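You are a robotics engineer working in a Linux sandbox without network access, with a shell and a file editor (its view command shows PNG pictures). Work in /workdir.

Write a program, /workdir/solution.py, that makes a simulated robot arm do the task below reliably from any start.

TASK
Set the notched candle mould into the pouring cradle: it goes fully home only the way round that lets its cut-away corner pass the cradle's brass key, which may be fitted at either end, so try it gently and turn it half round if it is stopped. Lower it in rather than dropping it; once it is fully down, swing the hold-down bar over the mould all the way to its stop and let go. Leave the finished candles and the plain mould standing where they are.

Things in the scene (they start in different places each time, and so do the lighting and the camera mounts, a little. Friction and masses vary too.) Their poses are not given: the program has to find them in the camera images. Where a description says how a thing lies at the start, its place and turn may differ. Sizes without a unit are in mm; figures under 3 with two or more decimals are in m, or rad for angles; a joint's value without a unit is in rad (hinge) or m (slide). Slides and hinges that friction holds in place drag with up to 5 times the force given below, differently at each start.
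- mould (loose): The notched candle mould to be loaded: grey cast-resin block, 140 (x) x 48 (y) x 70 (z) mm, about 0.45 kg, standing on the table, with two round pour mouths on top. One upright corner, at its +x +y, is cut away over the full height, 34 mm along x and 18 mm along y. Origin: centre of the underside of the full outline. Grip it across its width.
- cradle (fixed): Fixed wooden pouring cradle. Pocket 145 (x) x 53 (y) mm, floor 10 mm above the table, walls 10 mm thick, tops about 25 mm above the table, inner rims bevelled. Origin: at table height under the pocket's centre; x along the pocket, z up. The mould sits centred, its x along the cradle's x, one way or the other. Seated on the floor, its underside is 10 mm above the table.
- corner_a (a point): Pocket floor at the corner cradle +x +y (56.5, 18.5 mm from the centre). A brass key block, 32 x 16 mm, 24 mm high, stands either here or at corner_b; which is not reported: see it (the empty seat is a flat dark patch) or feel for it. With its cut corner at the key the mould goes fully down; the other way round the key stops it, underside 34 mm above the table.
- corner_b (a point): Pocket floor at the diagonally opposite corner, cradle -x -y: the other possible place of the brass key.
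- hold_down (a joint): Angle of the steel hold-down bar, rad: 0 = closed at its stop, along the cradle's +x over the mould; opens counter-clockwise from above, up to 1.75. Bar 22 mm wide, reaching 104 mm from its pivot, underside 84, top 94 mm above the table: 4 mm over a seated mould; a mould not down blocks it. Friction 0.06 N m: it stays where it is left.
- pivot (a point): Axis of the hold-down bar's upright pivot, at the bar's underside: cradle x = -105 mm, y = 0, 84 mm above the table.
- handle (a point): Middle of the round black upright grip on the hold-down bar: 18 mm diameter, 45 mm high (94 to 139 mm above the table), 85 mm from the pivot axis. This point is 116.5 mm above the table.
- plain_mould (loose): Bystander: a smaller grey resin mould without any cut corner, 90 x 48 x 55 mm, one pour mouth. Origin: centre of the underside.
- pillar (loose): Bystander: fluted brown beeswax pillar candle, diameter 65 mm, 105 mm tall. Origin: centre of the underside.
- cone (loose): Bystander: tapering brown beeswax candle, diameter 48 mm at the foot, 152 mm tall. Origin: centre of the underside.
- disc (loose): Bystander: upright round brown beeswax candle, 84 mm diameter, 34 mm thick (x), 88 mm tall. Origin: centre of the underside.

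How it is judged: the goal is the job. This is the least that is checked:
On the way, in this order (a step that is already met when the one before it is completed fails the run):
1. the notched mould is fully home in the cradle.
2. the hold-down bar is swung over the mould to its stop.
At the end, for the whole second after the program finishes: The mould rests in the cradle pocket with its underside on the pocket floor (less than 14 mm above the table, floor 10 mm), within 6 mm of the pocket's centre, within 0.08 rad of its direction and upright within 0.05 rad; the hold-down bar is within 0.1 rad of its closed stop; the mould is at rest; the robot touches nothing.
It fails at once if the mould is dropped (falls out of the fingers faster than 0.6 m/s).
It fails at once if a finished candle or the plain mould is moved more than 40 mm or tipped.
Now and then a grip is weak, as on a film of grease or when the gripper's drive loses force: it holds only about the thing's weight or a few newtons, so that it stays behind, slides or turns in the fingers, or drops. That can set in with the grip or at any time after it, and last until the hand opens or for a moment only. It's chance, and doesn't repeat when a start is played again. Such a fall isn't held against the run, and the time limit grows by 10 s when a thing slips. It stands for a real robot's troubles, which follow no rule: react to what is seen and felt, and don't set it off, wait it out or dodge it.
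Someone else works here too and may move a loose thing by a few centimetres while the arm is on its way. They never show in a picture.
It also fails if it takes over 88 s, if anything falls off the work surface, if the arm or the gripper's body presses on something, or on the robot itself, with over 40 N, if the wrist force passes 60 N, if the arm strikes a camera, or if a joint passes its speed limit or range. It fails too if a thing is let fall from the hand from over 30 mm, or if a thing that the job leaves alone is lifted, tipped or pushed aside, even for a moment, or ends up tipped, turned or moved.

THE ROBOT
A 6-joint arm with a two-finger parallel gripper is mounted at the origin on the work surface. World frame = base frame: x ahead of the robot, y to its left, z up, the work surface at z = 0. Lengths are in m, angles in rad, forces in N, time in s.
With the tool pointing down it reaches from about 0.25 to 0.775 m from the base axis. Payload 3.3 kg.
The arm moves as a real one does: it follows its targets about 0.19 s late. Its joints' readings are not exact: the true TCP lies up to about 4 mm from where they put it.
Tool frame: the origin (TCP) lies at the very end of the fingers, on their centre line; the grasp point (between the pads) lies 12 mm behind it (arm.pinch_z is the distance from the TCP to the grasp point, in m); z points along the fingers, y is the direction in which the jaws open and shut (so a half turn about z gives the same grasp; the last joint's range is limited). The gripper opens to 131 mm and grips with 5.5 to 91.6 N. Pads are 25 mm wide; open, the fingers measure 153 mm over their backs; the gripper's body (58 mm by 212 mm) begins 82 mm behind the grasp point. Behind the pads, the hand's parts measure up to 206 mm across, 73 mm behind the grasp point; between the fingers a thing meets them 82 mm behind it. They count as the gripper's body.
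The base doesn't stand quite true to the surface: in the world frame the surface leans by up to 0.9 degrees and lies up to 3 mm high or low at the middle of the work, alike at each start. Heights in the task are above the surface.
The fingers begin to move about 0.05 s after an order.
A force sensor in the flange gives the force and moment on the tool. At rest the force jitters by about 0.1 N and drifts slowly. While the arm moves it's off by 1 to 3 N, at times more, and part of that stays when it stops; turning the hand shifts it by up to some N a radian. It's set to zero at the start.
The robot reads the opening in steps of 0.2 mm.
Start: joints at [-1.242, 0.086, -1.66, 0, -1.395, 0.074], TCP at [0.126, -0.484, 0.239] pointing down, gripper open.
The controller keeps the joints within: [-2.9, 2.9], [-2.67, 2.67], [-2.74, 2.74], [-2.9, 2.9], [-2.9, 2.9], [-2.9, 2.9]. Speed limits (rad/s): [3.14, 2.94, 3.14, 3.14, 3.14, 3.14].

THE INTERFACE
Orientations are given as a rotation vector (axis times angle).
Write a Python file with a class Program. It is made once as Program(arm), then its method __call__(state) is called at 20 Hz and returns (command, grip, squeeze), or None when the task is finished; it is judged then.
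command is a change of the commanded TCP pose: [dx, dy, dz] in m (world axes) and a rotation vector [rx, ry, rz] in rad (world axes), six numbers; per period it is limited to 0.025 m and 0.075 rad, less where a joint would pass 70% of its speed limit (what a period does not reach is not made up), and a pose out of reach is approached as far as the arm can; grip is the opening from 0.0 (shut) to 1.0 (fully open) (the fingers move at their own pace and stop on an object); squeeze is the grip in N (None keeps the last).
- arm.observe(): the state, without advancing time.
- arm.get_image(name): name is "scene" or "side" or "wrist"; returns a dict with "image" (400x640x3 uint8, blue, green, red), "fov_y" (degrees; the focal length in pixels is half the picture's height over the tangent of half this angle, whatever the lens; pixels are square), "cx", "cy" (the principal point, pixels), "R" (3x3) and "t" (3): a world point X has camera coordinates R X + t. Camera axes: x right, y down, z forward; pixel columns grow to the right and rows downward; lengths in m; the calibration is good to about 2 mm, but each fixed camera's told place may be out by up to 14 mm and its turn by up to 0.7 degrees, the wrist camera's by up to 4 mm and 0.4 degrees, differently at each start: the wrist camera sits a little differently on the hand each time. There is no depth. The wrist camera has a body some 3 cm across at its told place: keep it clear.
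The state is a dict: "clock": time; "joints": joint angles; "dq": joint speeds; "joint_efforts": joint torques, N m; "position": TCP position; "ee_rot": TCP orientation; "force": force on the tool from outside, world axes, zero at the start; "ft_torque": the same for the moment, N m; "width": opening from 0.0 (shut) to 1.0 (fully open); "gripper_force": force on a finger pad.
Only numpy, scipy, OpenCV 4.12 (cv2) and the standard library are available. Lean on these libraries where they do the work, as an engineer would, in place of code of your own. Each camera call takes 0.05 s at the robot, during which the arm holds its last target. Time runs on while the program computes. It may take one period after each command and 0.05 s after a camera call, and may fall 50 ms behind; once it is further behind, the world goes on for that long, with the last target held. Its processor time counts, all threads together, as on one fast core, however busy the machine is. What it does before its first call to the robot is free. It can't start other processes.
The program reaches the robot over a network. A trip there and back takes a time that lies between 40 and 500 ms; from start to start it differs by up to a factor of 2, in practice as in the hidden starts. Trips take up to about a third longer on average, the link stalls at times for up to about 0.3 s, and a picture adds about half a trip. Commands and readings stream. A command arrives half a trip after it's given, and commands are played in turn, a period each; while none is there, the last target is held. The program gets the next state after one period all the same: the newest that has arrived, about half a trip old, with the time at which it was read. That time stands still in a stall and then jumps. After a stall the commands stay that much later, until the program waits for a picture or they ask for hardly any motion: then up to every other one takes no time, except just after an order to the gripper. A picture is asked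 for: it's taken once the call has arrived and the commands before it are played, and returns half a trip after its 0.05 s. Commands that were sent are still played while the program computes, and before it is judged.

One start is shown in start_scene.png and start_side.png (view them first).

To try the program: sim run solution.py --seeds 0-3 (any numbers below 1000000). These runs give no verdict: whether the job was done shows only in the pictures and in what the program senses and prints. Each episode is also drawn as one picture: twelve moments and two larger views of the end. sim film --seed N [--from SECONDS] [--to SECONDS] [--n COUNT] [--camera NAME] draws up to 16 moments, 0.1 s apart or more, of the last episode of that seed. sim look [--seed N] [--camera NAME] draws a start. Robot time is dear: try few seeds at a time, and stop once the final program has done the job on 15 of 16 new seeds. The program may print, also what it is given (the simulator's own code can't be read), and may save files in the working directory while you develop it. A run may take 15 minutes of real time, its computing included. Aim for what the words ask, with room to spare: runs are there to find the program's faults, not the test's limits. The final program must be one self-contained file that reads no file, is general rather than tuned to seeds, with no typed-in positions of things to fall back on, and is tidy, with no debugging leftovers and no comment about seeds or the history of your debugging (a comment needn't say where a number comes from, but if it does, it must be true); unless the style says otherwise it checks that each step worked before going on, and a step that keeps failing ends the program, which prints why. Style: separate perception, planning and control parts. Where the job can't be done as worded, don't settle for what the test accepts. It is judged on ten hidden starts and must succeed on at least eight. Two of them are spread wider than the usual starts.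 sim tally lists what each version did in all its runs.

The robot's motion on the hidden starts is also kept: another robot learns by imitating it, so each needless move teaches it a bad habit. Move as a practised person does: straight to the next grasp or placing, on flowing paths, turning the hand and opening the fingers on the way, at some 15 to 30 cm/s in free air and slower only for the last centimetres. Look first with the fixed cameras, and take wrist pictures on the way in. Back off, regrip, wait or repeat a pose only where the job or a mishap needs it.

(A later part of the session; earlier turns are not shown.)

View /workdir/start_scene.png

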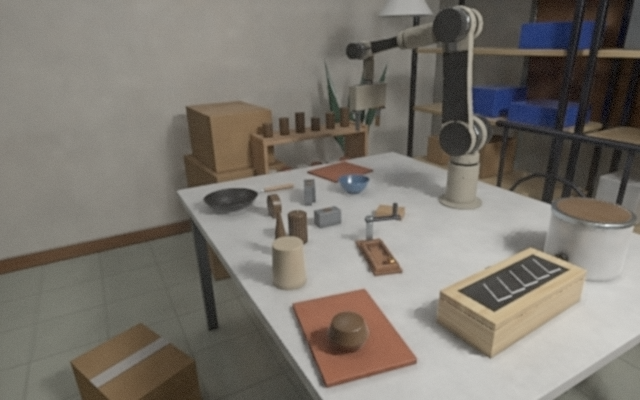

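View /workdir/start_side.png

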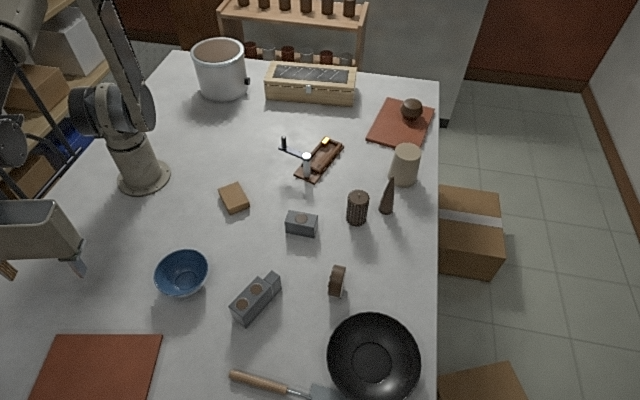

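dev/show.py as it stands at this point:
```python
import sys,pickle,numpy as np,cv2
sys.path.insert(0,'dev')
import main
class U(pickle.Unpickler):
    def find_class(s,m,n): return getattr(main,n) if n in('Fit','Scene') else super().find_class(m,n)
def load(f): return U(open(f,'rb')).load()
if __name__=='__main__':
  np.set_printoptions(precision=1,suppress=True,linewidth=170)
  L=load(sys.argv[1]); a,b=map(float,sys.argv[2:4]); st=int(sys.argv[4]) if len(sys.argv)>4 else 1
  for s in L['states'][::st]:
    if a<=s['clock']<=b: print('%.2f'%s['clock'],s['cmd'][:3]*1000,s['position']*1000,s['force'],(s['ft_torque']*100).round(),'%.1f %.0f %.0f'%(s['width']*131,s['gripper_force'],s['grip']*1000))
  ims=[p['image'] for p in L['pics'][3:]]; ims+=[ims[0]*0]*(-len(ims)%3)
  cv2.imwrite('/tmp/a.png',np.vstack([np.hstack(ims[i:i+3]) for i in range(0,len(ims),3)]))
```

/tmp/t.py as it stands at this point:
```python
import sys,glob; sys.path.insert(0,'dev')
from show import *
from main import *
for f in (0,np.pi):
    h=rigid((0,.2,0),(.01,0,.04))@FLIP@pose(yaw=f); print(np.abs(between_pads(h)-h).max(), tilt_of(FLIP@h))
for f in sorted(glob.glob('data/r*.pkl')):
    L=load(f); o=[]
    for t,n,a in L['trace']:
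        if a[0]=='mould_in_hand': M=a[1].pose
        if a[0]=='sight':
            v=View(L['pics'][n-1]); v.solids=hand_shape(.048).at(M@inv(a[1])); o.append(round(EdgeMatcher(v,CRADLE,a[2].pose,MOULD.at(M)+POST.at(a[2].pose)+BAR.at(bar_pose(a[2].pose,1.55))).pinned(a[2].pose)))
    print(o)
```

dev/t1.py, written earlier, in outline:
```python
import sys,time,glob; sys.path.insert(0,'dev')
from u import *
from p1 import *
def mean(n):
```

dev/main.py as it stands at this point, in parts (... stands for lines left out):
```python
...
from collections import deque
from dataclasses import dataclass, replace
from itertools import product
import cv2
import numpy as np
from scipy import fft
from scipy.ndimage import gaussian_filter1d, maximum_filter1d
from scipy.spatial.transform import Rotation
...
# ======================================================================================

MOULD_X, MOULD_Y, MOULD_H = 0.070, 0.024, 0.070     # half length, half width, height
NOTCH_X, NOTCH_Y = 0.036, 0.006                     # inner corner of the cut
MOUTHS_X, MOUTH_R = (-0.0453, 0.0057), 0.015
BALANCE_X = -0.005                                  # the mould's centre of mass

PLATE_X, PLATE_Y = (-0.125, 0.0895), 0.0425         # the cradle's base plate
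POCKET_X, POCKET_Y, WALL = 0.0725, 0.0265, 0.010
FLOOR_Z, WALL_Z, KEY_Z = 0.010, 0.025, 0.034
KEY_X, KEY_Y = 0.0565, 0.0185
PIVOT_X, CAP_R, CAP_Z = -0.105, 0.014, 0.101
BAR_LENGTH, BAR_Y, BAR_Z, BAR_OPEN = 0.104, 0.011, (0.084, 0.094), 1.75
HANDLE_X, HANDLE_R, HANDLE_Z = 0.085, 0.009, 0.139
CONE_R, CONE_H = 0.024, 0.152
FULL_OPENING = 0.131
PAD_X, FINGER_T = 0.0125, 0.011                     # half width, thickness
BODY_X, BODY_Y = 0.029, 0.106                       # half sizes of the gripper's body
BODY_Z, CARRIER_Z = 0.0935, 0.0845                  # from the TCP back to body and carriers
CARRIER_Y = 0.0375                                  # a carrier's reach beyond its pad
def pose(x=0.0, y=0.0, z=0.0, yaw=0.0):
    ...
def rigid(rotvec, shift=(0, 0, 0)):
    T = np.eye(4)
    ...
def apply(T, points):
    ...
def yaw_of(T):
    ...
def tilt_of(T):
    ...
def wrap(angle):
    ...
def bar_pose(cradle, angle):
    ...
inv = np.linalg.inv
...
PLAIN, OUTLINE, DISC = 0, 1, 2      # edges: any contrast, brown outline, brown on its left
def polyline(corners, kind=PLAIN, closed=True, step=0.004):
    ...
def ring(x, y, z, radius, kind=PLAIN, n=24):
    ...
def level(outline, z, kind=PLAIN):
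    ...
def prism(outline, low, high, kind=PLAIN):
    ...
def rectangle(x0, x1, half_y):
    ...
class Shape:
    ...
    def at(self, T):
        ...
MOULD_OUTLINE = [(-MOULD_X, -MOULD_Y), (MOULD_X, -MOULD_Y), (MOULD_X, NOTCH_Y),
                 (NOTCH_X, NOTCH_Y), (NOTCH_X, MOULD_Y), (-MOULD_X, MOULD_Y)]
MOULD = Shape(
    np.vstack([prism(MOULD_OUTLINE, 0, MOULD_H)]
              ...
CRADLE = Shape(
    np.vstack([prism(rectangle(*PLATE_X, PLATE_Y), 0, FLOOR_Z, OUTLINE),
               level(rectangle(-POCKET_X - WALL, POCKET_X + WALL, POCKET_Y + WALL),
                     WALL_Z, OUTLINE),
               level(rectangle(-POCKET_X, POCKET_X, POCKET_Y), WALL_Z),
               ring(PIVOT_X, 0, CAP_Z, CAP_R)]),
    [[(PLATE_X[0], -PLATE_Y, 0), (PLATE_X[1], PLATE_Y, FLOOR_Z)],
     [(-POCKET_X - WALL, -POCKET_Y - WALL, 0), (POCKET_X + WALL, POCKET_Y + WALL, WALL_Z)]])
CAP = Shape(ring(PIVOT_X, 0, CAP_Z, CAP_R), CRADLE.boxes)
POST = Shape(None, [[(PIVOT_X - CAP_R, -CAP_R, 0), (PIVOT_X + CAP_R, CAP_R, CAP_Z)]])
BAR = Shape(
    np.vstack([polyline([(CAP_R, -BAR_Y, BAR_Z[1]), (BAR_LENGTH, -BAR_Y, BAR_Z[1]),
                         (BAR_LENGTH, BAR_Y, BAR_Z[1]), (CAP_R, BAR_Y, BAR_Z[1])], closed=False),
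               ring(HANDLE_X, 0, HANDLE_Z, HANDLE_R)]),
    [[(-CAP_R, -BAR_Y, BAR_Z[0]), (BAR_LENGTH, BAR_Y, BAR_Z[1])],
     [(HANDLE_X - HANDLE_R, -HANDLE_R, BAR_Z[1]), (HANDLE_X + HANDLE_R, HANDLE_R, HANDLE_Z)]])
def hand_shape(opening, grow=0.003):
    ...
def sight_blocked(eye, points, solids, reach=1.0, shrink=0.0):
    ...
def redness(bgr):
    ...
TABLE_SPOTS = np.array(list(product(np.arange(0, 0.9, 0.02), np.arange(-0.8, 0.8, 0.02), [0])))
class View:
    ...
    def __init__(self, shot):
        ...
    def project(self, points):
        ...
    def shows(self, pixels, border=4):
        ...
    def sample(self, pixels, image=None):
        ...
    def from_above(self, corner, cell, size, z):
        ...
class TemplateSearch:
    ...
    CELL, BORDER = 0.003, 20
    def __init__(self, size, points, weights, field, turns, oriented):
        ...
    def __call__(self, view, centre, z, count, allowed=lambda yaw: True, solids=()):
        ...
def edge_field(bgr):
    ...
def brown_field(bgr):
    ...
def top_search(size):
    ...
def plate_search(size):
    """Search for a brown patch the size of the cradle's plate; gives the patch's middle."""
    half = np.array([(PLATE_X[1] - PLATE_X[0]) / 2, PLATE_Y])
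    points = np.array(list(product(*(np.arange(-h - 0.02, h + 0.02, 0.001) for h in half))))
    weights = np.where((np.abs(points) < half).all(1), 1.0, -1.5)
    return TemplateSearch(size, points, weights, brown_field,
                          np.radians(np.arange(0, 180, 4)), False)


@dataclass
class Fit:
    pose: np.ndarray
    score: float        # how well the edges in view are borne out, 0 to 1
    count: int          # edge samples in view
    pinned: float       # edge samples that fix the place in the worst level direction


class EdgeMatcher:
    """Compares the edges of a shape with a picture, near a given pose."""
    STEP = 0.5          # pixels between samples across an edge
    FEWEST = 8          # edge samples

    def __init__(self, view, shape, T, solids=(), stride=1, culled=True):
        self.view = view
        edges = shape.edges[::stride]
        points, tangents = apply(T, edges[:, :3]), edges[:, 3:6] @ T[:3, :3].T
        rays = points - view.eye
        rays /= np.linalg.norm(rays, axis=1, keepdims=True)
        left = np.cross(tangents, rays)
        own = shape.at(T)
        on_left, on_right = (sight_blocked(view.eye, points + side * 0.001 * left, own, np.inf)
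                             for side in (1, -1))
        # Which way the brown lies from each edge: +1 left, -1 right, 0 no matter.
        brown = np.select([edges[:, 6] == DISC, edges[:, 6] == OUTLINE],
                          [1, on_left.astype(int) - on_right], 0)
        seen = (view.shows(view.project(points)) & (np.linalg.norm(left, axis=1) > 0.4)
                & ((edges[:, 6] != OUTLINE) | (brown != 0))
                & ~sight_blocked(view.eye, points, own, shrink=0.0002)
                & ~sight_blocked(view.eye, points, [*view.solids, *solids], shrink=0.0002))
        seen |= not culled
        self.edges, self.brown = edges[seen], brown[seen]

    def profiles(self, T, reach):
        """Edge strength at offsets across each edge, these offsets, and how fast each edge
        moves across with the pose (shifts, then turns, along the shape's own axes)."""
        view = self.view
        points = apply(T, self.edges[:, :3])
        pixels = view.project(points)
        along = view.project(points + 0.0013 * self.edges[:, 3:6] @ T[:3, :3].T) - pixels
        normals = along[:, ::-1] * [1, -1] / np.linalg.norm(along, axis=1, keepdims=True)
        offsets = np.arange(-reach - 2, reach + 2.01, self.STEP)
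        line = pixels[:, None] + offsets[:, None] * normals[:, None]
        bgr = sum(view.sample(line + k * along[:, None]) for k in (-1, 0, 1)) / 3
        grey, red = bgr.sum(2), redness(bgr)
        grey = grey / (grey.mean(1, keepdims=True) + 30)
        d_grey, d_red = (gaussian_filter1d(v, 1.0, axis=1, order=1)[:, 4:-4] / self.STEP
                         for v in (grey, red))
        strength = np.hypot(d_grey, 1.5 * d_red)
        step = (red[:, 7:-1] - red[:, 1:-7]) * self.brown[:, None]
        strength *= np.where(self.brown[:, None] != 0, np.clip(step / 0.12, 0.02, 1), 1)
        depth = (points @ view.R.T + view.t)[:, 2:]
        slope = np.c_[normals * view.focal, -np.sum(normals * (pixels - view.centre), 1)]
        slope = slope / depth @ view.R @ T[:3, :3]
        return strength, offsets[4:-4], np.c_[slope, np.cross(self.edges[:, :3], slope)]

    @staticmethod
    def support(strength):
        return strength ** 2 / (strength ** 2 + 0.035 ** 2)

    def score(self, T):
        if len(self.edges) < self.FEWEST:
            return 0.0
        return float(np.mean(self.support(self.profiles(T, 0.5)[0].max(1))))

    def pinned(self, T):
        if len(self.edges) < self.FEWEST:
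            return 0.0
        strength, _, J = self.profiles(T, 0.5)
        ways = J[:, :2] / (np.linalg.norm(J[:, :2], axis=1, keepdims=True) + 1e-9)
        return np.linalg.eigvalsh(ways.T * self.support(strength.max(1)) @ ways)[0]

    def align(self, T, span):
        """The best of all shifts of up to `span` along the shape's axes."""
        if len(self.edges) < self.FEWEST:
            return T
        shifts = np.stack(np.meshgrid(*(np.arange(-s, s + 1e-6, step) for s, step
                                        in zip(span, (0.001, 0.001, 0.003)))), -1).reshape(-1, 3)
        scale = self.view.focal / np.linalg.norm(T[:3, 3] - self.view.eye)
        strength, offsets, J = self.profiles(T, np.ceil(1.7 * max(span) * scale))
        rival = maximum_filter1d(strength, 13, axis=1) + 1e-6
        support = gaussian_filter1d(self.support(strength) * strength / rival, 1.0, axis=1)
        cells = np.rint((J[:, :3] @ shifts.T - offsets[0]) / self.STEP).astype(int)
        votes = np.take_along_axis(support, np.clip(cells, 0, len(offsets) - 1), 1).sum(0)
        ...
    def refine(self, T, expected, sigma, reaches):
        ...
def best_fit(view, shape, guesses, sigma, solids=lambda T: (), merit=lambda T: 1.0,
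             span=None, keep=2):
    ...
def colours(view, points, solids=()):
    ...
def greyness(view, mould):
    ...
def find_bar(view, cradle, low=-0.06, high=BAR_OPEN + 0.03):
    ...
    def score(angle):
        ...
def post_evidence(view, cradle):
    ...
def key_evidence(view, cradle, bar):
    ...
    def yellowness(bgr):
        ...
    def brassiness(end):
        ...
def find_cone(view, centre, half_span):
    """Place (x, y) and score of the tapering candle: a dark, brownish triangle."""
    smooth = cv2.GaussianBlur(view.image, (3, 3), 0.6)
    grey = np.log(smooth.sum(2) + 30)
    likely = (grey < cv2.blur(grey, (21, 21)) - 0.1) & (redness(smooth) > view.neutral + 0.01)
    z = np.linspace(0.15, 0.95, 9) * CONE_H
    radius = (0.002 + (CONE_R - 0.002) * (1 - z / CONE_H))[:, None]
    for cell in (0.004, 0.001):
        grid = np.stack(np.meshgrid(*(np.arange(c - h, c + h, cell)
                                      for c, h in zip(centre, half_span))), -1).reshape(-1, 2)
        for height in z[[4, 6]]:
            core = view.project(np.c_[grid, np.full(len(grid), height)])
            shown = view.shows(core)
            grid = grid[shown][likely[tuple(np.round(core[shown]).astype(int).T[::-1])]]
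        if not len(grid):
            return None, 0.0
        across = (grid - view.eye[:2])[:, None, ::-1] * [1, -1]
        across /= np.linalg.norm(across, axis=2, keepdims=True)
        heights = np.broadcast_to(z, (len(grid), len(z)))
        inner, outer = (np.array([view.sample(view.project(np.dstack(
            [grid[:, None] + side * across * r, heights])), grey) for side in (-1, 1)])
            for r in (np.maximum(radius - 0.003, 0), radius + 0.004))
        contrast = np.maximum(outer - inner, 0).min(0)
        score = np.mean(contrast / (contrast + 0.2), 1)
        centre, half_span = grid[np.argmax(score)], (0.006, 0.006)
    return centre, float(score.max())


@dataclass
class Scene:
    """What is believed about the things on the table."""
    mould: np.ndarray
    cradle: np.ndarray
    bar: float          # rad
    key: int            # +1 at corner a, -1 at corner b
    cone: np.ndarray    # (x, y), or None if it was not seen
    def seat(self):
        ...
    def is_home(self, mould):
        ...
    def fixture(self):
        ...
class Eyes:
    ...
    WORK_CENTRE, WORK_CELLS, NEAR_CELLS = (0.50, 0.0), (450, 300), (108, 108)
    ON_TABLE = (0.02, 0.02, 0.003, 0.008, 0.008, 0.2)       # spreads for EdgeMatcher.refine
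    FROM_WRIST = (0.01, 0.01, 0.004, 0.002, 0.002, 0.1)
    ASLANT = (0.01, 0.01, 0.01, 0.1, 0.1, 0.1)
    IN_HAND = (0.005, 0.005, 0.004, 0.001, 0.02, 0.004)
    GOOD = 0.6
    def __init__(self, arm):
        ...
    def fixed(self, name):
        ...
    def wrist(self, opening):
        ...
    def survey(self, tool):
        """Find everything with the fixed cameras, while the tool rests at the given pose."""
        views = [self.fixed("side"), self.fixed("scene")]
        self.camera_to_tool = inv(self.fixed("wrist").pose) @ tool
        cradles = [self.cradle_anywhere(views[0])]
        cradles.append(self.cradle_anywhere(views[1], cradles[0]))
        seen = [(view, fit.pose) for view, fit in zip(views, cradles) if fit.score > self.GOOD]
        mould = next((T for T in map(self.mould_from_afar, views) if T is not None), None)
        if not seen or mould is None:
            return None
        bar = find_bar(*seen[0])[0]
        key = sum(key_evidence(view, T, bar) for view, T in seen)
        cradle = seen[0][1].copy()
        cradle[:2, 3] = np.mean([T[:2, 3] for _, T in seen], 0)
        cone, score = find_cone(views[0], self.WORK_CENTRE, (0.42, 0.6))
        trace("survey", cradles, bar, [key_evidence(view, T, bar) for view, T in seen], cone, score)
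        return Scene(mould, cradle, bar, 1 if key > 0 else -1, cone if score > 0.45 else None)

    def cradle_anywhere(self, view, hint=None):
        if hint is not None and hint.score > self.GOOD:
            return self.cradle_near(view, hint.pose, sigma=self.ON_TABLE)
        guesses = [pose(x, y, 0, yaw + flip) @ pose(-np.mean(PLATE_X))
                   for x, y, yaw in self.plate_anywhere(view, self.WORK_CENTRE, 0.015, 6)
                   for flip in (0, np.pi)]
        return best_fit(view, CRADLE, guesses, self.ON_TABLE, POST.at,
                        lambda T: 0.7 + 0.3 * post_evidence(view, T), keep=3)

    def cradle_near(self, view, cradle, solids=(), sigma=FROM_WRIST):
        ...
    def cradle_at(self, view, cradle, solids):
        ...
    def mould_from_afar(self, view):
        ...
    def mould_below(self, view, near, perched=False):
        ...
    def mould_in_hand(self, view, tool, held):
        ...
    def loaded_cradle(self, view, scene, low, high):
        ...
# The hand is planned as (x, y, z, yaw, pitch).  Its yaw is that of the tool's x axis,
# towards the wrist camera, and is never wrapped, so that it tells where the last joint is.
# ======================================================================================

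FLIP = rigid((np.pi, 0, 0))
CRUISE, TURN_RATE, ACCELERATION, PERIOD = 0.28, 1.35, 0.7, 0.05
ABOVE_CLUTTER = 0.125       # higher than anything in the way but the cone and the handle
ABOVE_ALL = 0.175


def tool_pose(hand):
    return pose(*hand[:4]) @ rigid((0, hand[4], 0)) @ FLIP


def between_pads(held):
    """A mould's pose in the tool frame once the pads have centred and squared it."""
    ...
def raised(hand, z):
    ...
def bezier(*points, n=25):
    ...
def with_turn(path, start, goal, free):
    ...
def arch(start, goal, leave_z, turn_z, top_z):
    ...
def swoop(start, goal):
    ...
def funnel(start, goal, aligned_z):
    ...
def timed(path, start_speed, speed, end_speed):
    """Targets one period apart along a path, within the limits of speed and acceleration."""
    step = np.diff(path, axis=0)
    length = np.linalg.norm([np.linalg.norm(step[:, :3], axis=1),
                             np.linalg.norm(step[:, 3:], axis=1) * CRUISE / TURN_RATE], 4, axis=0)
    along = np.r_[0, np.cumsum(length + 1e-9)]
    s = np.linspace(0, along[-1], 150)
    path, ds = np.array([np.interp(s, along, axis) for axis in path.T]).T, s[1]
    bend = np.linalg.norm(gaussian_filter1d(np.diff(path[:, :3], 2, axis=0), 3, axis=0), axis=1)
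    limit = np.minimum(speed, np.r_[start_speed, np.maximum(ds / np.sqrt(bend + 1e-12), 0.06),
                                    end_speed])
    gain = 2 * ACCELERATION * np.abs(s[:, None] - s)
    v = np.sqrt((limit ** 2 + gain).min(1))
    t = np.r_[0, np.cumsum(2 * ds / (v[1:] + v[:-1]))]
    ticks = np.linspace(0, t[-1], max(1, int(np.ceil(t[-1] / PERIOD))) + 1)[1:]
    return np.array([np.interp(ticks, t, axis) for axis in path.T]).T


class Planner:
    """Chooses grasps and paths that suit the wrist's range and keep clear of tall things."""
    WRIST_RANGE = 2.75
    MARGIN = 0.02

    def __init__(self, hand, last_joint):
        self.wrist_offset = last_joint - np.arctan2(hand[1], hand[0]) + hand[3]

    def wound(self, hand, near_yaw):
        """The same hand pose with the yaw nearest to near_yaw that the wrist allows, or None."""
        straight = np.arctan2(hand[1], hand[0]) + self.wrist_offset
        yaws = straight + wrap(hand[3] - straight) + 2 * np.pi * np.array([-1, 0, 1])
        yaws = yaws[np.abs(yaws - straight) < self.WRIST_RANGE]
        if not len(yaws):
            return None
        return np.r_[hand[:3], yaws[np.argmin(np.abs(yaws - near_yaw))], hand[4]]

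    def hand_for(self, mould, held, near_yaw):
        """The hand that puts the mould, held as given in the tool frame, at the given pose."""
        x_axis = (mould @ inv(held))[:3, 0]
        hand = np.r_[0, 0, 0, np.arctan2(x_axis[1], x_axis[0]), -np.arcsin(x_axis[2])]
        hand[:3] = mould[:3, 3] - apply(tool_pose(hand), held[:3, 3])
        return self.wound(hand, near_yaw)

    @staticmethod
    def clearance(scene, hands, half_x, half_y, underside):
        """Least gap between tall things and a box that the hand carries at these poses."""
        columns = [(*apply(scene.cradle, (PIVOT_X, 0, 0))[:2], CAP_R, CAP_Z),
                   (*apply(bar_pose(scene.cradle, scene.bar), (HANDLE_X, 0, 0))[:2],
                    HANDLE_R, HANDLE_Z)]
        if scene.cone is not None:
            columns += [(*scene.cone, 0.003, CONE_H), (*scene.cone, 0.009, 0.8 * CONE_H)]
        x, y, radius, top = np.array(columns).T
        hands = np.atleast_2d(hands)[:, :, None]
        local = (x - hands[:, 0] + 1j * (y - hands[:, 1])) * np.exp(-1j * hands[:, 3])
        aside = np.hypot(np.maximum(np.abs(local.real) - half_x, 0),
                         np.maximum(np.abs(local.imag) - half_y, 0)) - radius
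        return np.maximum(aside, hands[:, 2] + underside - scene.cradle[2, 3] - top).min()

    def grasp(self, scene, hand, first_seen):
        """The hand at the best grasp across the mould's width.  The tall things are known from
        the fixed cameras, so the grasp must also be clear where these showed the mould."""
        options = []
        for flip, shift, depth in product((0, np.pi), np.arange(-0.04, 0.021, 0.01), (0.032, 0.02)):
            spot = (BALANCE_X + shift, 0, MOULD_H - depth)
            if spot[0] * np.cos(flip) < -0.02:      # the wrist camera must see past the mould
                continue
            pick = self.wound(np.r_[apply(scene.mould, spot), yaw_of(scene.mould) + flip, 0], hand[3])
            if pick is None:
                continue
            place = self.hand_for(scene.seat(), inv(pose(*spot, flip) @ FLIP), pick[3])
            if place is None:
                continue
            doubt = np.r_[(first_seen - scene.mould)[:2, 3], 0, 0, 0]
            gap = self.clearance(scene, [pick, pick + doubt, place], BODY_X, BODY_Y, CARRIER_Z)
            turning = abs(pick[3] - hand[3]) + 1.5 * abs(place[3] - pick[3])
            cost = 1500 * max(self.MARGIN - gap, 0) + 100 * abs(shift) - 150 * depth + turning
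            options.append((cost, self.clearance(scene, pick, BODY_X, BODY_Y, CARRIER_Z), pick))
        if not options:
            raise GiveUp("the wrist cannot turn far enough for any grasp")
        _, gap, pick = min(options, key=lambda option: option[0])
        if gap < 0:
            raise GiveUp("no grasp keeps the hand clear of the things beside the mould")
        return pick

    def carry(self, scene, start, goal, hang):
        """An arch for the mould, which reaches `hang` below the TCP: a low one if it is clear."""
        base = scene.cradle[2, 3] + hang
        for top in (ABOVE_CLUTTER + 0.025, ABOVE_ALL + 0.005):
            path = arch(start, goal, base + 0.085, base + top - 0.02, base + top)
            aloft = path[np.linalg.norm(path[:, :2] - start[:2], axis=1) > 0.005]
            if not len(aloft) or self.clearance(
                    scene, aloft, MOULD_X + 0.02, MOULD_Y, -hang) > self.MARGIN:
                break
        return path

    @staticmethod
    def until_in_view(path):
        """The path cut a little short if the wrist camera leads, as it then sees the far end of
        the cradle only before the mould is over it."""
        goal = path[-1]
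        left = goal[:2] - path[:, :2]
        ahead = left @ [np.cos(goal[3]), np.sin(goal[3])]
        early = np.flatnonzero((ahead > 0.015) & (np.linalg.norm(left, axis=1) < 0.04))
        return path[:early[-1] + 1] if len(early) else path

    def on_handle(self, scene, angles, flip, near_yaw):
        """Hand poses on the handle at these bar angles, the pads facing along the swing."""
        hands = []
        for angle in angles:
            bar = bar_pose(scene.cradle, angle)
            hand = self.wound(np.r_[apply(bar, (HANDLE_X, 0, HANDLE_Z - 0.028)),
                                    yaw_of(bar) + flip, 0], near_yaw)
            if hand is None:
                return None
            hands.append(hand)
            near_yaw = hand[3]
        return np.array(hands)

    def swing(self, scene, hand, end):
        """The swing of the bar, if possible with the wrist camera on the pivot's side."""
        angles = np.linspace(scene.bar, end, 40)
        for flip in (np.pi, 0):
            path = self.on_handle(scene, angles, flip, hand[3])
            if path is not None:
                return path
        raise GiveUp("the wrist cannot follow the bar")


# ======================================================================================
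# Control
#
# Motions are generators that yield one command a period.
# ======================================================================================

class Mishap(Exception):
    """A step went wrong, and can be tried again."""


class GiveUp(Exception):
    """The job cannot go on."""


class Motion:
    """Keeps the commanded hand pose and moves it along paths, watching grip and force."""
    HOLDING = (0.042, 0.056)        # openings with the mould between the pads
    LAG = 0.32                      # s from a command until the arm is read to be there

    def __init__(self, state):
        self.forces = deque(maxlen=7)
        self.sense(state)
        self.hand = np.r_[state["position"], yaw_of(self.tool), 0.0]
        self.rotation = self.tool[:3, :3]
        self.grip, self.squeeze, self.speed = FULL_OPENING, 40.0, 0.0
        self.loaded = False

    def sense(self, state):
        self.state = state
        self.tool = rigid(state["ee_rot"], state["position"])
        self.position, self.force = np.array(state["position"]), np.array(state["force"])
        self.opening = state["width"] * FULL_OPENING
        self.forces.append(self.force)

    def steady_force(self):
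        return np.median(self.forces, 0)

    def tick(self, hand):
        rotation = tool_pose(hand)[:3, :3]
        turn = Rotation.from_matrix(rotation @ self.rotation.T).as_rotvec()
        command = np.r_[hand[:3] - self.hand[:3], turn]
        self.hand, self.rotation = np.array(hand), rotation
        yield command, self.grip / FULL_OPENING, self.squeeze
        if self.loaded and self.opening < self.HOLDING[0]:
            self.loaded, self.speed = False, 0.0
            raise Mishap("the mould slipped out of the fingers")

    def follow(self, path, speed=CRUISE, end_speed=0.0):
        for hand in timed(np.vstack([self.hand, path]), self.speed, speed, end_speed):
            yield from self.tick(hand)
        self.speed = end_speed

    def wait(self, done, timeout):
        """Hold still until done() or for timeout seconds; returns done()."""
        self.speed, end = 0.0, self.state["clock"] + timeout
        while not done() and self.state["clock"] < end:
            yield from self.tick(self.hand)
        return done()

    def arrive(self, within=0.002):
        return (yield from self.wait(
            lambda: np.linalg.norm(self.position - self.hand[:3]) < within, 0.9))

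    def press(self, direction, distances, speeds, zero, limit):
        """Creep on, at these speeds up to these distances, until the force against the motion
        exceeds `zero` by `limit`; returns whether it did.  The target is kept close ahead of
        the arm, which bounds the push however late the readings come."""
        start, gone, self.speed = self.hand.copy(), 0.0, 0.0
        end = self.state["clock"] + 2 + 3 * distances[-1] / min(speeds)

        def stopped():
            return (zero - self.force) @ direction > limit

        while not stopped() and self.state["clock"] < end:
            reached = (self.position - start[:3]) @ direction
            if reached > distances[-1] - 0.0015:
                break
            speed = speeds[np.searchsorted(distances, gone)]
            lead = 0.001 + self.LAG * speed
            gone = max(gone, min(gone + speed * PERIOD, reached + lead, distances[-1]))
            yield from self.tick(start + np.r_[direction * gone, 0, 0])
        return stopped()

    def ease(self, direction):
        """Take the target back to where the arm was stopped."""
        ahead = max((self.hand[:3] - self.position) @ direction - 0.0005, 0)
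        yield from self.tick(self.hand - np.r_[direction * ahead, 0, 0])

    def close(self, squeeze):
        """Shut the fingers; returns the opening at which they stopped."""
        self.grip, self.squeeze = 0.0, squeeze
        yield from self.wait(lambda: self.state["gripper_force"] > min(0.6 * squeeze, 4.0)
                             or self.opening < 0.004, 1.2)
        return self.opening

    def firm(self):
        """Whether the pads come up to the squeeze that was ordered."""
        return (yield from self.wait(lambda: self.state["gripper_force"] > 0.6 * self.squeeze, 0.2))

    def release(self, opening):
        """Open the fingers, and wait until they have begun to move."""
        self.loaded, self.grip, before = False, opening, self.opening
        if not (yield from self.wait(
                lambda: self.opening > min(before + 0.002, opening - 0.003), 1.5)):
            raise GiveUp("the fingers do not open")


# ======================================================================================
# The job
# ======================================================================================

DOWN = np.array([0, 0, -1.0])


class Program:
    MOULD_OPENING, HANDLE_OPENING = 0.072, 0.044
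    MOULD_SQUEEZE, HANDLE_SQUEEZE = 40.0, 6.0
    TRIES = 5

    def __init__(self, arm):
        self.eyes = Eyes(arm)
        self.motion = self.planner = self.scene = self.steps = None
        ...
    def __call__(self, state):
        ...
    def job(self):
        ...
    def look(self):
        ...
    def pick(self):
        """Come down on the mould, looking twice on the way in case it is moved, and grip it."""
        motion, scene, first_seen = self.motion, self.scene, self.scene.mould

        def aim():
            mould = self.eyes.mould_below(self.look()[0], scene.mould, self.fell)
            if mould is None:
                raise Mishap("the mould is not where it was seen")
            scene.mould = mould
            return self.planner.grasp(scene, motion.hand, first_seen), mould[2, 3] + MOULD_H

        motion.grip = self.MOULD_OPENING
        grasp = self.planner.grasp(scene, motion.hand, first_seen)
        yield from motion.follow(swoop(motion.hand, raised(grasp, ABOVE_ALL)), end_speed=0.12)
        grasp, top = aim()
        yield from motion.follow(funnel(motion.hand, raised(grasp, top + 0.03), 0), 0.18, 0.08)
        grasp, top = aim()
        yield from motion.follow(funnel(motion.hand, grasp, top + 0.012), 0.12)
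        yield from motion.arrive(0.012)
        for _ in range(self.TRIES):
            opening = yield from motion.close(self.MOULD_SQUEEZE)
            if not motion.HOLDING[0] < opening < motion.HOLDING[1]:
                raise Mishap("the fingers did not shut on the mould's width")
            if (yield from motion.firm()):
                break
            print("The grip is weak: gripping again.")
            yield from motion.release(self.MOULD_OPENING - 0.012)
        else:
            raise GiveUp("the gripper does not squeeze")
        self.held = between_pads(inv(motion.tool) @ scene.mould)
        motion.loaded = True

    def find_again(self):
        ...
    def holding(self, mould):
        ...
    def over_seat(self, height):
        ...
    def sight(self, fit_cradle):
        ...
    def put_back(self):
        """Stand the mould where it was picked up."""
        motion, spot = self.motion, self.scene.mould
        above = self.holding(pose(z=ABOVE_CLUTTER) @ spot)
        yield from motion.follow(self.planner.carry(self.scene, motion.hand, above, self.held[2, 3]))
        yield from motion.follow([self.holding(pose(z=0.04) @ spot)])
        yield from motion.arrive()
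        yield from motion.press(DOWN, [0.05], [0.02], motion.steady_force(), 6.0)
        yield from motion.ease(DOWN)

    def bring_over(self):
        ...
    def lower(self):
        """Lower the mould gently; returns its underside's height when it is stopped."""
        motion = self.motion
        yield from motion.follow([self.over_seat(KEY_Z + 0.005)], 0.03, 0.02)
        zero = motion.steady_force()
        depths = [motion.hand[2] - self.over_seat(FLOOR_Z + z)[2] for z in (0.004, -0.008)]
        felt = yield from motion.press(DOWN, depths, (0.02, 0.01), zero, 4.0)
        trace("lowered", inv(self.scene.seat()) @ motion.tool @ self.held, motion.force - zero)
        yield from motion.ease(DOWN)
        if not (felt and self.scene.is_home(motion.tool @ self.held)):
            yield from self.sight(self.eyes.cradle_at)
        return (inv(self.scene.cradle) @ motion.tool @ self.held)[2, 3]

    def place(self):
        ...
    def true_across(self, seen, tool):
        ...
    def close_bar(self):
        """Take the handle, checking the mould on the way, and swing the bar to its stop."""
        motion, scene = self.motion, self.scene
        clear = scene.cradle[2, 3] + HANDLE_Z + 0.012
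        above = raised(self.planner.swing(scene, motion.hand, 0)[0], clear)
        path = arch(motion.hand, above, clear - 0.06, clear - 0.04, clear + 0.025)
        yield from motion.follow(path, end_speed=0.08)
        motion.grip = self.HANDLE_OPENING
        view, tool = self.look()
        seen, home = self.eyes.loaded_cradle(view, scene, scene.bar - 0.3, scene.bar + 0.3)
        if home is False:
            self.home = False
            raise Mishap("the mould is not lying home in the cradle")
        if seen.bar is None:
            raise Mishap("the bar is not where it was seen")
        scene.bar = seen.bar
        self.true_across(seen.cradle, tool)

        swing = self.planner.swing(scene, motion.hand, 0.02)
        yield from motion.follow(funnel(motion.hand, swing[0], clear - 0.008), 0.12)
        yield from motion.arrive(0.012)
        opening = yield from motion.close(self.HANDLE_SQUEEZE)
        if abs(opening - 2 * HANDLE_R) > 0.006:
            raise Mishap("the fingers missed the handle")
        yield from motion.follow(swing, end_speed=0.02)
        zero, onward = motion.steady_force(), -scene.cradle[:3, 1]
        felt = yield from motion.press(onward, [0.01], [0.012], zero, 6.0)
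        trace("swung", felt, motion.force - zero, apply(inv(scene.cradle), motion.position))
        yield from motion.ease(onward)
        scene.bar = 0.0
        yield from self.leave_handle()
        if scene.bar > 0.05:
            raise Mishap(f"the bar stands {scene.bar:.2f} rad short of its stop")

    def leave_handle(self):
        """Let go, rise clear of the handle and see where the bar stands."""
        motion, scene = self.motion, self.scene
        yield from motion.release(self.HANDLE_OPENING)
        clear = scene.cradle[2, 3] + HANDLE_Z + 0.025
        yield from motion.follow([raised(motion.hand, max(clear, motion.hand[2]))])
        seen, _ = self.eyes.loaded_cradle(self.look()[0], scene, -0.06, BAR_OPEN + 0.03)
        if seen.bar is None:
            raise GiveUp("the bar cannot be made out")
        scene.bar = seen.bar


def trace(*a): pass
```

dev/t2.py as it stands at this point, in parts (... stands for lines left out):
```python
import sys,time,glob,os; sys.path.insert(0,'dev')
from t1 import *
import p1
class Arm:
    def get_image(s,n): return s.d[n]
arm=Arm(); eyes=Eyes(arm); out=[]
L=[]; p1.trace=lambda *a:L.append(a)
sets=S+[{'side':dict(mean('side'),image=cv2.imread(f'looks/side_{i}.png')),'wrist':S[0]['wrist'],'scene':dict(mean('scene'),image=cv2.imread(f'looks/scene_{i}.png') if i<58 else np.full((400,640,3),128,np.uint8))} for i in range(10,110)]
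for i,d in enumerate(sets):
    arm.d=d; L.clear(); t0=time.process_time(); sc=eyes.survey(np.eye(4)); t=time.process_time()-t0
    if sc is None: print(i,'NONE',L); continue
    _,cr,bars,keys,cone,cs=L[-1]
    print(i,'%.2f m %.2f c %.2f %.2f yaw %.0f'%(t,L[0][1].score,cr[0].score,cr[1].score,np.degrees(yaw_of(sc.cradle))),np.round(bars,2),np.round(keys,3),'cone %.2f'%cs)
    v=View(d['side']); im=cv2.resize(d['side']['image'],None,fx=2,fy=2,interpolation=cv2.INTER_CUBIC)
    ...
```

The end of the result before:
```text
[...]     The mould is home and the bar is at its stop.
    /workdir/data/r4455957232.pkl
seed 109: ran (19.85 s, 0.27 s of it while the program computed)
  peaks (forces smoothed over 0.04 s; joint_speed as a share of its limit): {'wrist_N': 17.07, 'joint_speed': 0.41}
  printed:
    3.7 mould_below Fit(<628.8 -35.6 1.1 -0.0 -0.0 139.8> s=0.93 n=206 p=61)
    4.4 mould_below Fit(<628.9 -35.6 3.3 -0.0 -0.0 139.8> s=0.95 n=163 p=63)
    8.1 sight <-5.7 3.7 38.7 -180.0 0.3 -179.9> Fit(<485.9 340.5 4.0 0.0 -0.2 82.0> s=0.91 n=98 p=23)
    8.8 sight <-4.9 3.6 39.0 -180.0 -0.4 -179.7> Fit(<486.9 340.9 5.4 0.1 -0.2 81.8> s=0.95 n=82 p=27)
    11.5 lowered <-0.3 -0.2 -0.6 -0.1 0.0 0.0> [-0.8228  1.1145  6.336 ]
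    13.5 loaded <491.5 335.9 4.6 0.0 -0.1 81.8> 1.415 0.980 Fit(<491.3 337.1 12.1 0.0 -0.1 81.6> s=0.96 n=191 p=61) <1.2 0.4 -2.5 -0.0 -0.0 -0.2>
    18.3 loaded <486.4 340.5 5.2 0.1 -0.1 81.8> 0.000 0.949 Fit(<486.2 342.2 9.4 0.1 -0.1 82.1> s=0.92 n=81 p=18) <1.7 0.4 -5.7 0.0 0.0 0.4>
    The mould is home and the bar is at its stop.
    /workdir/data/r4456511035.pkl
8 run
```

```bash
cd /workdir; python3 dev/show.py data/r4443234297.pkl 16 21.5 3 | cut -c1-120; cat > /tmp/t.py <<'E'
import sys,glob; sys.path.insert(0,'dev')
from show import *
from main import *
np.set_printoptions(precision=1,suppress=True,linewidth=170)
L=load('data/r4444093844.pkl'); T={a[0]:a for _,_,a in L['trace']}; _,m,c,b,k=T['scene']; cone=T['survey'][4]
print(k,'handle in m',apply(inv(m)@bar_pose(c,b),(HANDLE_X,0,0))*1e3,'cone in c',apply(inv(c),np.r_[cone,0])*1e3, (T['survey'][1][0].pose-T['survey'][1][1].pose)[:3,3]*1e3)
cv2.imwrite('/tmp/a.png',cv2.resize(L['pics'][0]['image'][100:300,220:450],None,fx=4,fy=4,interpolation=cv2.INTER_CUBIC))
from collections import defaultdict
R=defaultdict(list)
def res(v,P,sol,tag):
    m=EdgeMatcher(v,CRADLE,P,sol); st,off,J=m.profiles(P,3); miss=off[st.argmax(1)]
    for e,mi,j in zip(m.edges,miss,J):
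        if abs(e[2]-CAP_Z)<1e-4: key=('cap',int(np.round(np.arctan2(e[1],e[0]-PIVOT_X)/(np.pi/2)))%4); ax=key[1]%2
        elif abs(e[5])>.5: continue
        else: ax=0 if abs(e[4])>.5 else 1; key=('xy'[ax],round(e[ax]*1e3,1),round(e[2]*1e3))
        R[(tag,)+key].append(mi/j[ax]*1e3)
log,pics=pickle.load(open('data/survey.pkl','rb'))
for p in pics:
    if p['tag'] in('c0','c1','c2','c3'):
        v=View(p); v.solids=hand_shape(.131).at(rigid(p['st']['ee_rot'],p['st']['position'])); P=pose(.533,.1995,.003,np.radians(110.3)); sol=POST.at(P)+BAR.at(bar_pose(P,1.59))
        res(v,best_fit(v,CRADLE,[P],Eyes.FROM_WRIST,lambda T:sol).pose,sol,'empty')
for f in sorted(glob.glob('data/r*.pkl')):
    L=load(f)
    for t,n,a in L['trace']:
        if a[0]=='mould_in_hand': M=a[1].pose
        if a[0]=='sight' and a[2].score>.8:
            tool=M@inv(a[1]); v=View(L['pics'][n-1]); v.solids=hand_shape(.048).at(tool); P=a[2].pose
            res(v,P,MOULD.at(M)+POST.at(P)+BAR.at(bar_pose(P,1.55)),'far' if tool[:3,0]@P[:3,0]>0 else 'piv')
for k in sorted(R,key=str):
    if len(R[k])>10: print(k,len(R[k]),'%.2f'%np.median(R[k]),np.percentile(R[k],[20,80]))
E
python3 /tmp/t.py
```

View /tmp/a.png

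```text
16.14 [564.1 201.6 116.1] [538.5 170.4 114.1] [-10.   -4.    6.4] [ -4. 196.   2.] 17.9 6 0
16.29 [578.8 209.9 116.2] [548.1 184.6 113.9] [-10.3  -2.6   5.5] [ 44. 203.   2.] 17.9 6 0
16.44 [591.  214.2 116.3] [560.5 196.8 113.9] [-10.9   3.7   3.8] [ 95. 195.   1.] 17.9 6 0
16.59 [597.3 215.6 116.3] [574.8 206.1 113.9] [-6.9  5.6  4.7] [133. 169.  -3.] 17.9 6 0
16.74 [598.1 215.8 116.3] [587.3 211.5 114. ] [-4.1 -0.5  5.4] [-7. 92. -6.] 17.9 6 0
16.89 [598.7 215.8 116.3] [594.3 213.7 114. ] [-2.1 -6.5  5.2] [-114.   51.   -2.] 17.9 6 0
17.04 [600.4 216.1 116.3] [596.4 214.1 114. ] [-1.3 -6.5  4.4] [-146.   39.    2.] 17.9 6 0
17.19 [601.8 216.3 116.3] [597.3 214.3 114.1] [-2.7 -5.1  3.3] [-119.   55.   -2.] 17.9 6 0
17.34 [603.4 216.6 116.3] [598.8 214.7 114.1] [-2.8 -5.   3.4] [-102.   62.   -2.] 17.9 6 0
17.49 [604.7 216.8 116.4] [600.1 215.1 114.1] [-6.  -4.2  4.2] [-92. 123.  -1.] 17.9 6 0
17.64 [604.7 216.8 116.4] [600.1 215.1 114. ] [-10.5  -3.9   7.5] [-88. 227.   3.] 17.9 6 0
17.79 [605.4 216.9 116.4] [600.8 215.2 114. ] [-11.   -4.6   8. ] [-99. 242.   4.] 19.2 6 0
17.94 [605.9 217.  116.4] [601.2 215.3 114. ] [-10.7  -4.2   8. ] [-94. 244.   3.] 20.1 6 0
18.09 [606.4 217.1 116.4] [601.8 215.4 114. ] [-11.2  -4.1   8.1] [-94. 245.   1.] 21.2 6 0
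18.24 [606.9 217.1 116.4] [602.3 215.5 114. ] [-11.3  -4.2   8.1] [-94. 245.   4.] 22.4 6 0
18.39 [607.4 217.2 116.4] [602.8 215.6 114. ] [-11.1  -4.1   8.5] [-92. 246.   3.] 23.3 6 0
18.54 [608.  217.3 116.4] [603.3 215.7 114. ] [-11.6  -4.    8.4] [-89. 248.   3.] 24.4 6 0
18.69 [608.  217.3 116.4] [603.8 215.8 114. ] [-11.6  -4.3   8.5] [-89. 250.   3.] 25.5 6 0
18.84 [608.  217.3 116.4] [604.3 215.8 114. ] [-11.3  -4.1   8.8] [-91. 250.   3.] 26.2 6 0
18.99 [608.  217.3 116.4] [604.4 215.9 114. ] [-11.2  -4.    8.5] [-89. 250.   4.] 26.6 6 0
19.14 [608.  217.3 116.4] [604.4 215.9 114. ] [-11.2  -3.6   8.7] [-89. 249.   3.] 26.6 6 0
19.29 [608.  217.3 116.4] [604.4 215.9 114. ] [-11.3  -3.7   8.6] [-90. 249.   2.] 26.6 6 0
19.44 [608.  217.3 116.4] [604.4 215.9 114. ] [-11.2  -3.7   8.6] [-89. 249.   3.] 26.6 6 0
19.59 [608.  217.3 116.4] [604.4 215.9 114. ] [-11.5  -3.8   8.8] [-89. 250.   3.] 26.6 6 0
19.74 [608.  217.3 116.4] [604.4 215.9 114. ] [-11.4  -3.6   8.7] [-89. 251.   4.] 26.6 6 0
19.89 [608.  217.3 116.4] [604.4 215.9 114. ] [-11.4  -3.7   8.6] [-89. 251.   1.] 26.6 6 0
20.04 [608.  217.3 116.4] [604.4 215.9 114. ] [-11.4  -3.7   8.8] [-90. 250.   3.] 26.6 6 0
20.19 [608.  217.3 116.4] [604.4 215.9 114. ] [-11.2  -3.7   8.5] [-88. 249.   3.] 26.6 6 0
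20.34 [608.  217.3 116.4] [604.4 215.9 114. ] [-11.5  -3.6   8.4] [-89. 251.   2.] 26.6 6 0
20.49 [608.  217.3 116.4] [604.4 215.9 114. ] [-11.2  -3.5   8.4] [-89. 249.   2.] 26.6 6 0
20.64 [608.  217.3 116.4] [604.4 215.9 114. ] [-11.3  -3.7   8.5] [-89. 251.   3.] 26.6 6 0
20.79 [608.  217.3 116.4] [604.4 215.9 114. ] [-11.5  -3.6   8.4] [-87. 251.   3.] 26.6 6 0
20.94 [608.  217.3 116.4] [604.4 215.9 114. ] [-11.4  -3.4   8.3] [-89. 250.   2.] 26.6 6 0
21.09 [608.  217.3 116.4] [604.4 215.9 114. ] [-11.3  -3.6   8.4] [-89. 250.   2.] 26.6 6 0
21.24 [604.8 216.8 116.4] [604.4 215.9 114. ] [-11.4  -3.7   8.4] [-89. 250.   2.] 26.6 6 44
21.39 [604.8 216.8 116.4] [604.5 215.9 114. ] [-6.8 -3.   4.9] [-71. 142.   4.] 27.0 3 44
1 handle in m [-10.7 -73.    1.7] cone in c [   0.4 -136.2   -0.3] [33.1 18.7  1.7]
('empty', 'cap', 0) 15 -0.67 [-0.9 -0.6]
('empty', 'cap', 3) 15 0.00 [-0.4  0.4]
('empty', 'x', np.float64(-125.0), 0) 21 0.00 [0. 0.]
('empty', 'x', np.float64(-125.0), 10) 34 0.00 [-0.4  0. ]
('empty', 'x', np.float64(-72.5), 25) 52 0.00 [-0.4  0.4]
('empty', 'x', np.float64(72.5), 25) 33 -0.44 [-0.5 -0. ]
('empty', 'x', np.float64(82.5), 25) 27 1.41 [0.9 1.5]
('empty', 'x', np.float64(89.5), 10) 53 0.46 [0.5 0.5]
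('empty', 'y', np.float64(-26.5), 25) 130 0.00 [-0.5  0. ]
('empty', 'y', np.float64(-36.5), 25) 41 2.45 [0.  2.5]
('empty', 'y', np.float64(-42.5), 0) 54 0.96 [0.8 1. ]
('empty', 'y', np.float64(-42.5), 10) 137 0.00 [0.  0.4]
('empty', 'y', np.float64(26.5), 25) 121 -0.43 [-0.8  0. ]
('empty', 'y', np.float64(42.5), 0) 45 -0.44 [-0.9  0. ]
('empty', 'y', np.float64(42.5), 10) 118 0.00 [ 0. -0.]
('far', 'x', np.float64(-72.5), 25) 16 -1.52 [-2. -1.]
('far', 'x', np.float64(72.5), 25) 212 -0.41 [-1.6 -0. ]
('far', 'x', np.float64(89.5), 10) 399 0.00 [-0.   0.3]
('far', 'y', np.float64(-26.5), 25) 246 0.00 [-0.4  0.5]
('far', 'y', np.float64(-42.5), 0) 80 0.00 [0.  0.1]
('far', 'y', np.float64(-42.5), 10) 574 0.00 [0. 0.]
('far', 'y', np.float64(26.5), 25) 134 -0.45 [-1.9  0. ]
('far', 'y', np.float64(42.5), 10) 227 0.00 [0.  0.4]
('piv', 'cap', 0) 95 0.00 [-0.2  0.2]
('piv', 'cap', 1) 80 0.00 [-0.  0.]
('piv', 'cap', 2) 87 0.00 [-0.4  0.3]
('piv', 'cap', 3) 91 0.00 [-0.3  0.3]
('piv', 'x', np.float64(-125.0), 0) 21 0.00 [-0.5  0.5]
('piv', 'x', np.float64(-125.0), 10) 116 -0.32 [-0.8  0. ]
('piv', 'x', np.float64(-72.5), 25) 93 0.33 [0.  0.9]
('piv', 'y', np.float64(-26.5), 25) 60 -0.33 [-1.3  0. ]
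('piv', 'y', np.float64(-42.5), 10) 314 0.00 [0. 0.]
('piv', 'y', np.float64(26.5), 25) 142 0.00 [0.  0.4]
('piv', 'y', np.float64(42.5), 10) 504 0.00 [-0.  0.]
```

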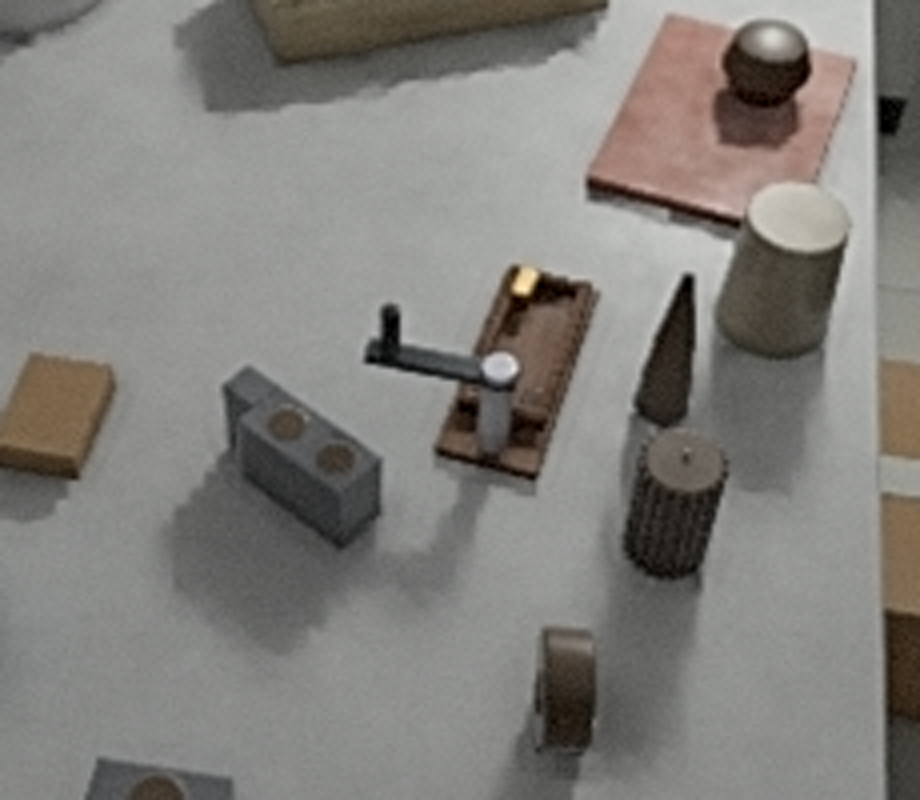

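```bash
cd /workdir; python3 - <<'E'
s=open('dev/main.py').read()
def rep(a,b):
    global s
    assert s.count(a)>=1,a
    s=s.replace(a,b)
def between(a,b,new):
    global s
    i=s.index(a); j=s.index(b,i); s=s[:i]+new+s[j:]
rep("(-0.125, 0.0895), 0.0425","(-0.125, 0.0905), 0.0425")
between("        cradle = seen[0][1].copy()","    def cradle_anywhere",'''        cradle = seen[0][1]
        cone, score = find_cone(seen[0][0], self.WORK_CENTRE, (0.42, 0.6))
        cone = apply(inv(cradle), np.r_[cone, 0])[:2] if score > 0.45 else None
        trace("survey", cradles, bar, [key_evidence(view, T, bar) for view, T in seen], cone, score)
        # One camera gives the layout; the two together place it better on the table.
        shift = pose(*np.mean([(T - cradle)[:2, 3] for _, T in seen], 0))
        return Scene(shift @ mould, shift @ cradle, bar, 1 if key > 0 else -1, cone)

''')
rep("    cone: np.ndarray    # (x, y), or None if it was not seen","    cone: np.ndarray    # (x, y) in the cradle's frame, or None if it was not seen")
between("    @staticmethod\n    def clearance","    def grasp(self",'''    @staticmethod
    def clearance(scene, hands, parts):
        """Least gap between the tall things and the parts (half x, half y, underside) that the
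        hand carries at these poses.  Heights are known better than places, and count double."""
        bar = bar_pose(scene.cradle, scene.bar)
        columns = [(*apply(bar, (0, 0, CAP_Z)), CAP_R),
                   (*apply(bar, (HANDLE_X, 0, HANDLE_Z)), HANDLE_R)]
        columns += [(*apply(bar, (x, 0, BAR_Z[1])), BAR_Y + 0.003)
                    for x in np.linspace(0.02, BAR_LENGTH - BAR_Y, 5)]
        if scene.cone is not None:
            columns += [(*apply(scene.cradle, (*scene.cone, share * CONE_H)),
                         0.003 + (1 - share) * CONE_R) for share in (1, 0.8, 0.5)]
        x, y, top, radius = np.array(columns).T
        hands = np.atleast_2d(hands)[:, :, None]
        local = (x - hands[:, 0] + 1j * (y - hands[:, 1])) * np.exp(-1j * hands[:, 3])
        gaps = []
        for half_x, half_y, underside in parts:
            aside = np.hypot(np.maximum(np.abs(local.real) - half_x, 0),
                             np.maximum(np.abs(local.imag) - half_y, 0)) - radius
            gaps.append(np.maximum(aside, 2 * (hands[:, 2] + underside - top)).min())
        return min(gaps)

''')
between("        options = []\n        for flip, shift","    def carry(",'''        doubt = np.r_[(first_seen - scene.mould)[:2, 3], 0, 0, 0]
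        options = []
        for flip, x, depth in product((0, np.pi), BALANCE_X + 0.009 * np.arange(-5, 4),
                                      (0.032, 0.024, 0.015)):
            if x * np.cos(flip) < -0.02:        # the wrist camera must see past the mould's end
                continue
            spot = (x, 0, MOULD_H - depth)
            pick = self.wound(np.r_[apply(scene.mould, spot), yaw_of(scene.mould) + flip, 0],
                              hand[3])
            if pick is None:
                continue
            place = self.hand_for(scene.seat(), inv(pose(*spot, flip) @ FLIP), pick[3])
            if place is None:
                continue
            gaps = [self.clearance(scene, at, self.HAND) for at in (pick, pick + doubt, place)]
            turning = abs(pick[3] - hand[3]) + 1.5 * abs(place[3] - pick[3])
            cost = (800 * np.maximum(self.MARGIN - np.array(gaps), 0).sum()
                    + 100 * abs(x - BALANCE_X) - 150 * depth + turning)
            if min(max(gaps[:2]), gaps[2]) > 0:
                options.append((cost, pick))
        if not options:
            raise GiveUp("no grasp suits the wrist's range and keeps the hand clear")
        return min(options, key=lambda option: option[0])[1]

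''')
rep("""            if not len(aloft) or self.clearance(
                    scene, aloft, MOULD_X + 0.02, MOULD_Y, -hang) > self.MARGIN:""","""            load = [(MOULD_X + 0.03, MOULD_Y + 0.01, -hang)]
            if not len(aloft) or self.clearance(scene, aloft, load) > self.MARGIN:""")
rep("    MARGIN = 0.02\n","""    MARGIN = 0.02
    HAND = [(BODY_X, BODY_Y, BODY_Z), (BODY_X, MOULD_OPENING / 2 + CARRIER_Y, CARRIER_Z),
            (PAD_X, MOULD_OPENING / 2 + FINGER_T, 0)]
""")
rep("    MOULD_OPENING, HANDLE_OPENING = 0.072, 0.044\n","")
rep("self.MOULD_OPENING","MOULD_OPENING"); rep("self.HANDLE_OPENING","HANDLE_OPENING")
rep("ABOVE_ALL = 0.175\n","ABOVE_ALL = 0.175\nMOULD_OPENING, HANDLE_OPENING = 0.072, 0.044\n")
between("    def press(","    def ease",'''    def press(self, direction, distances, speeds, limit):
        """Creep on, at these speeds up to these distances, until the force against the motion
        has risen by `limit`; returns whether it did.  The target is kept close ahead of the
        arm, which bounds the push however late the readings come."""
        start, gone, self.speed = self.hand.copy(), 0.0, 0.0
        zero, furthest, since = None, -np.inf, self.state["clock"]
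        while True:
            reached = (self.position - start[:3]) @ direction
            if zero is None and reached > -0.004:
                zero = np.median(self.forces, 0)
            if zero is not None and (zero - self.force) @ direction > limit:
                return True
            if reached > furthest + 0.0005:
                furthest, since = reached, self.state["clock"]
            if reached > distances[-1] - 0.001 or self.state["clock"] > since + 1.0:
                return False
            speed = speeds[np.searchsorted(distances, gone)]
            lead = 0.001 + self.LAG * speed
            gone = max(gone, min(gone + speed * PERIOD, reached + lead, distances[-1]))
            yield from self.tick(start + np.r_[direction * gone, 0, 0])

''')
between("    def steady_force","    def tick","")
rep("deque(maxlen=7)","deque(maxlen=5)")
rep("[0.05], [0.02], motion.steady_force(), 6.0)","[0.05], [0.02], 6.0)")
rep("        zero = motion.steady_force()\n        depths","        depths")
rep("(0.02, 0.01), zero, 4.0)","(0.02, 0.01), 4.0)")
rep("@ self.held, motion.force - zero)","@ self.held, felt, motion.force)")
rep("zero, onward = motion.steady_force(), -scene.cradle[:3, 1]","onward = -scene.cradle[:3, 1]")
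rep("press(onward, [0.01], [0.012], zero, 6.0)","press(onward, [0.007], [0.015], 4.5)")
rep("felt, motion.force - zero, apply","felt, motion.force, apply")
open('dev/main.py','w').write(s)
E
cat > dev/plan.py <<'E'
import sys,time; sys.path.insert(0,'dev')
from t1 import S,mean
from main import *
class Arm:
    def get_image(s,n): return s.d[n]
arm=Arm(); eyes=Eyes(arm); st=S[0]['st']; m=Motion(st); P=Planner(m.hand,st['joints'][5])
for i in range(10,110):
    arm.d={'side':dict(mean('side'),image=cv2.imread(f'looks/side_{i}.png')),'wrist':S[0]['wrist'],'scene':dict(mean('scene'),image=np.full((400,640,3),128,np.uint8))}
    sc=eyes.survey(m.tool); t0=time.process_time()
    try: g=P.grasp(sc,m.hand,sc.mould)
    except GiveUp as e: print(i,e); continue
    t=time.process_time()-t0; held=between_pads(inv(tool_pose(g))@sc.mould); pl=P.hand_for(sc.seat(),held,g[3]); sp=apply(inv(sc.mould),g[:3])*1e3
    up=P.hand_for(sc.seat()@pose(z=ABOVE_CLUTTER-.01),held,g[3]); path=P.carry(sc,g,up,held[2,3])
    sw=P.swing(sc,pl,0)
    if abs(sp[0]+5)>1 or sp[2]>39 or i<16 or abs(sw[0,3]-pl[3])>2.2: print(i,sp.round(),'turn %.1f %.1f %.1f'%(g[3]-m.hand[3],pl[3]-g[3],sw[0,3]-pl[3]),'gap %.0f %.0f'%(P.clearance(sc,g,P.HAND)*1e3,P.clearance(sc,pl,P.HAND)*1e3),'top %.3f'%(path[:,2].max()-held[2,3]),'%.3f'%t)
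E
OMP_NUM_THREADS=1 python3 dev/plan.py
```

```text
10 [-5.  0. 38.] turn -0.2 2.7 -1.6 gap 25 67 top 0.147 0.015
11 [-50.   0.  55.] turn 0.1 -0.7 1.4 gap 165 21 top 0.146 0.015
12 [-5.  0. 38.] turn 1.1 1.6 -1.7 gap 129 60 top 0.147 0.009
13 [-5.  0. 38.] turn 2.2 -2.6 1.5 gap 74 62 top 0.175 0.014
14 [-5.  0. 38.] turn -0.6 0.6 1.6 gap 243 63 top 0.147 0.014
15 [-5. -0. 38.] turn -0.8 3.3 -1.6 gap 276 61 top 0.146 0.015
51 [-5.  0. 55.] turn 1.3 1.3 -1.5 gap 17 65 top 0.175 0.006
57 [22.  0. 55.] turn 3.9 -1.2 -1.5 gap 6 17 top 0.175 0.014
81 [22.  0. 55.] turn -1.1 0.9 1.7 gap 17 55 top 0.179 0.014
```

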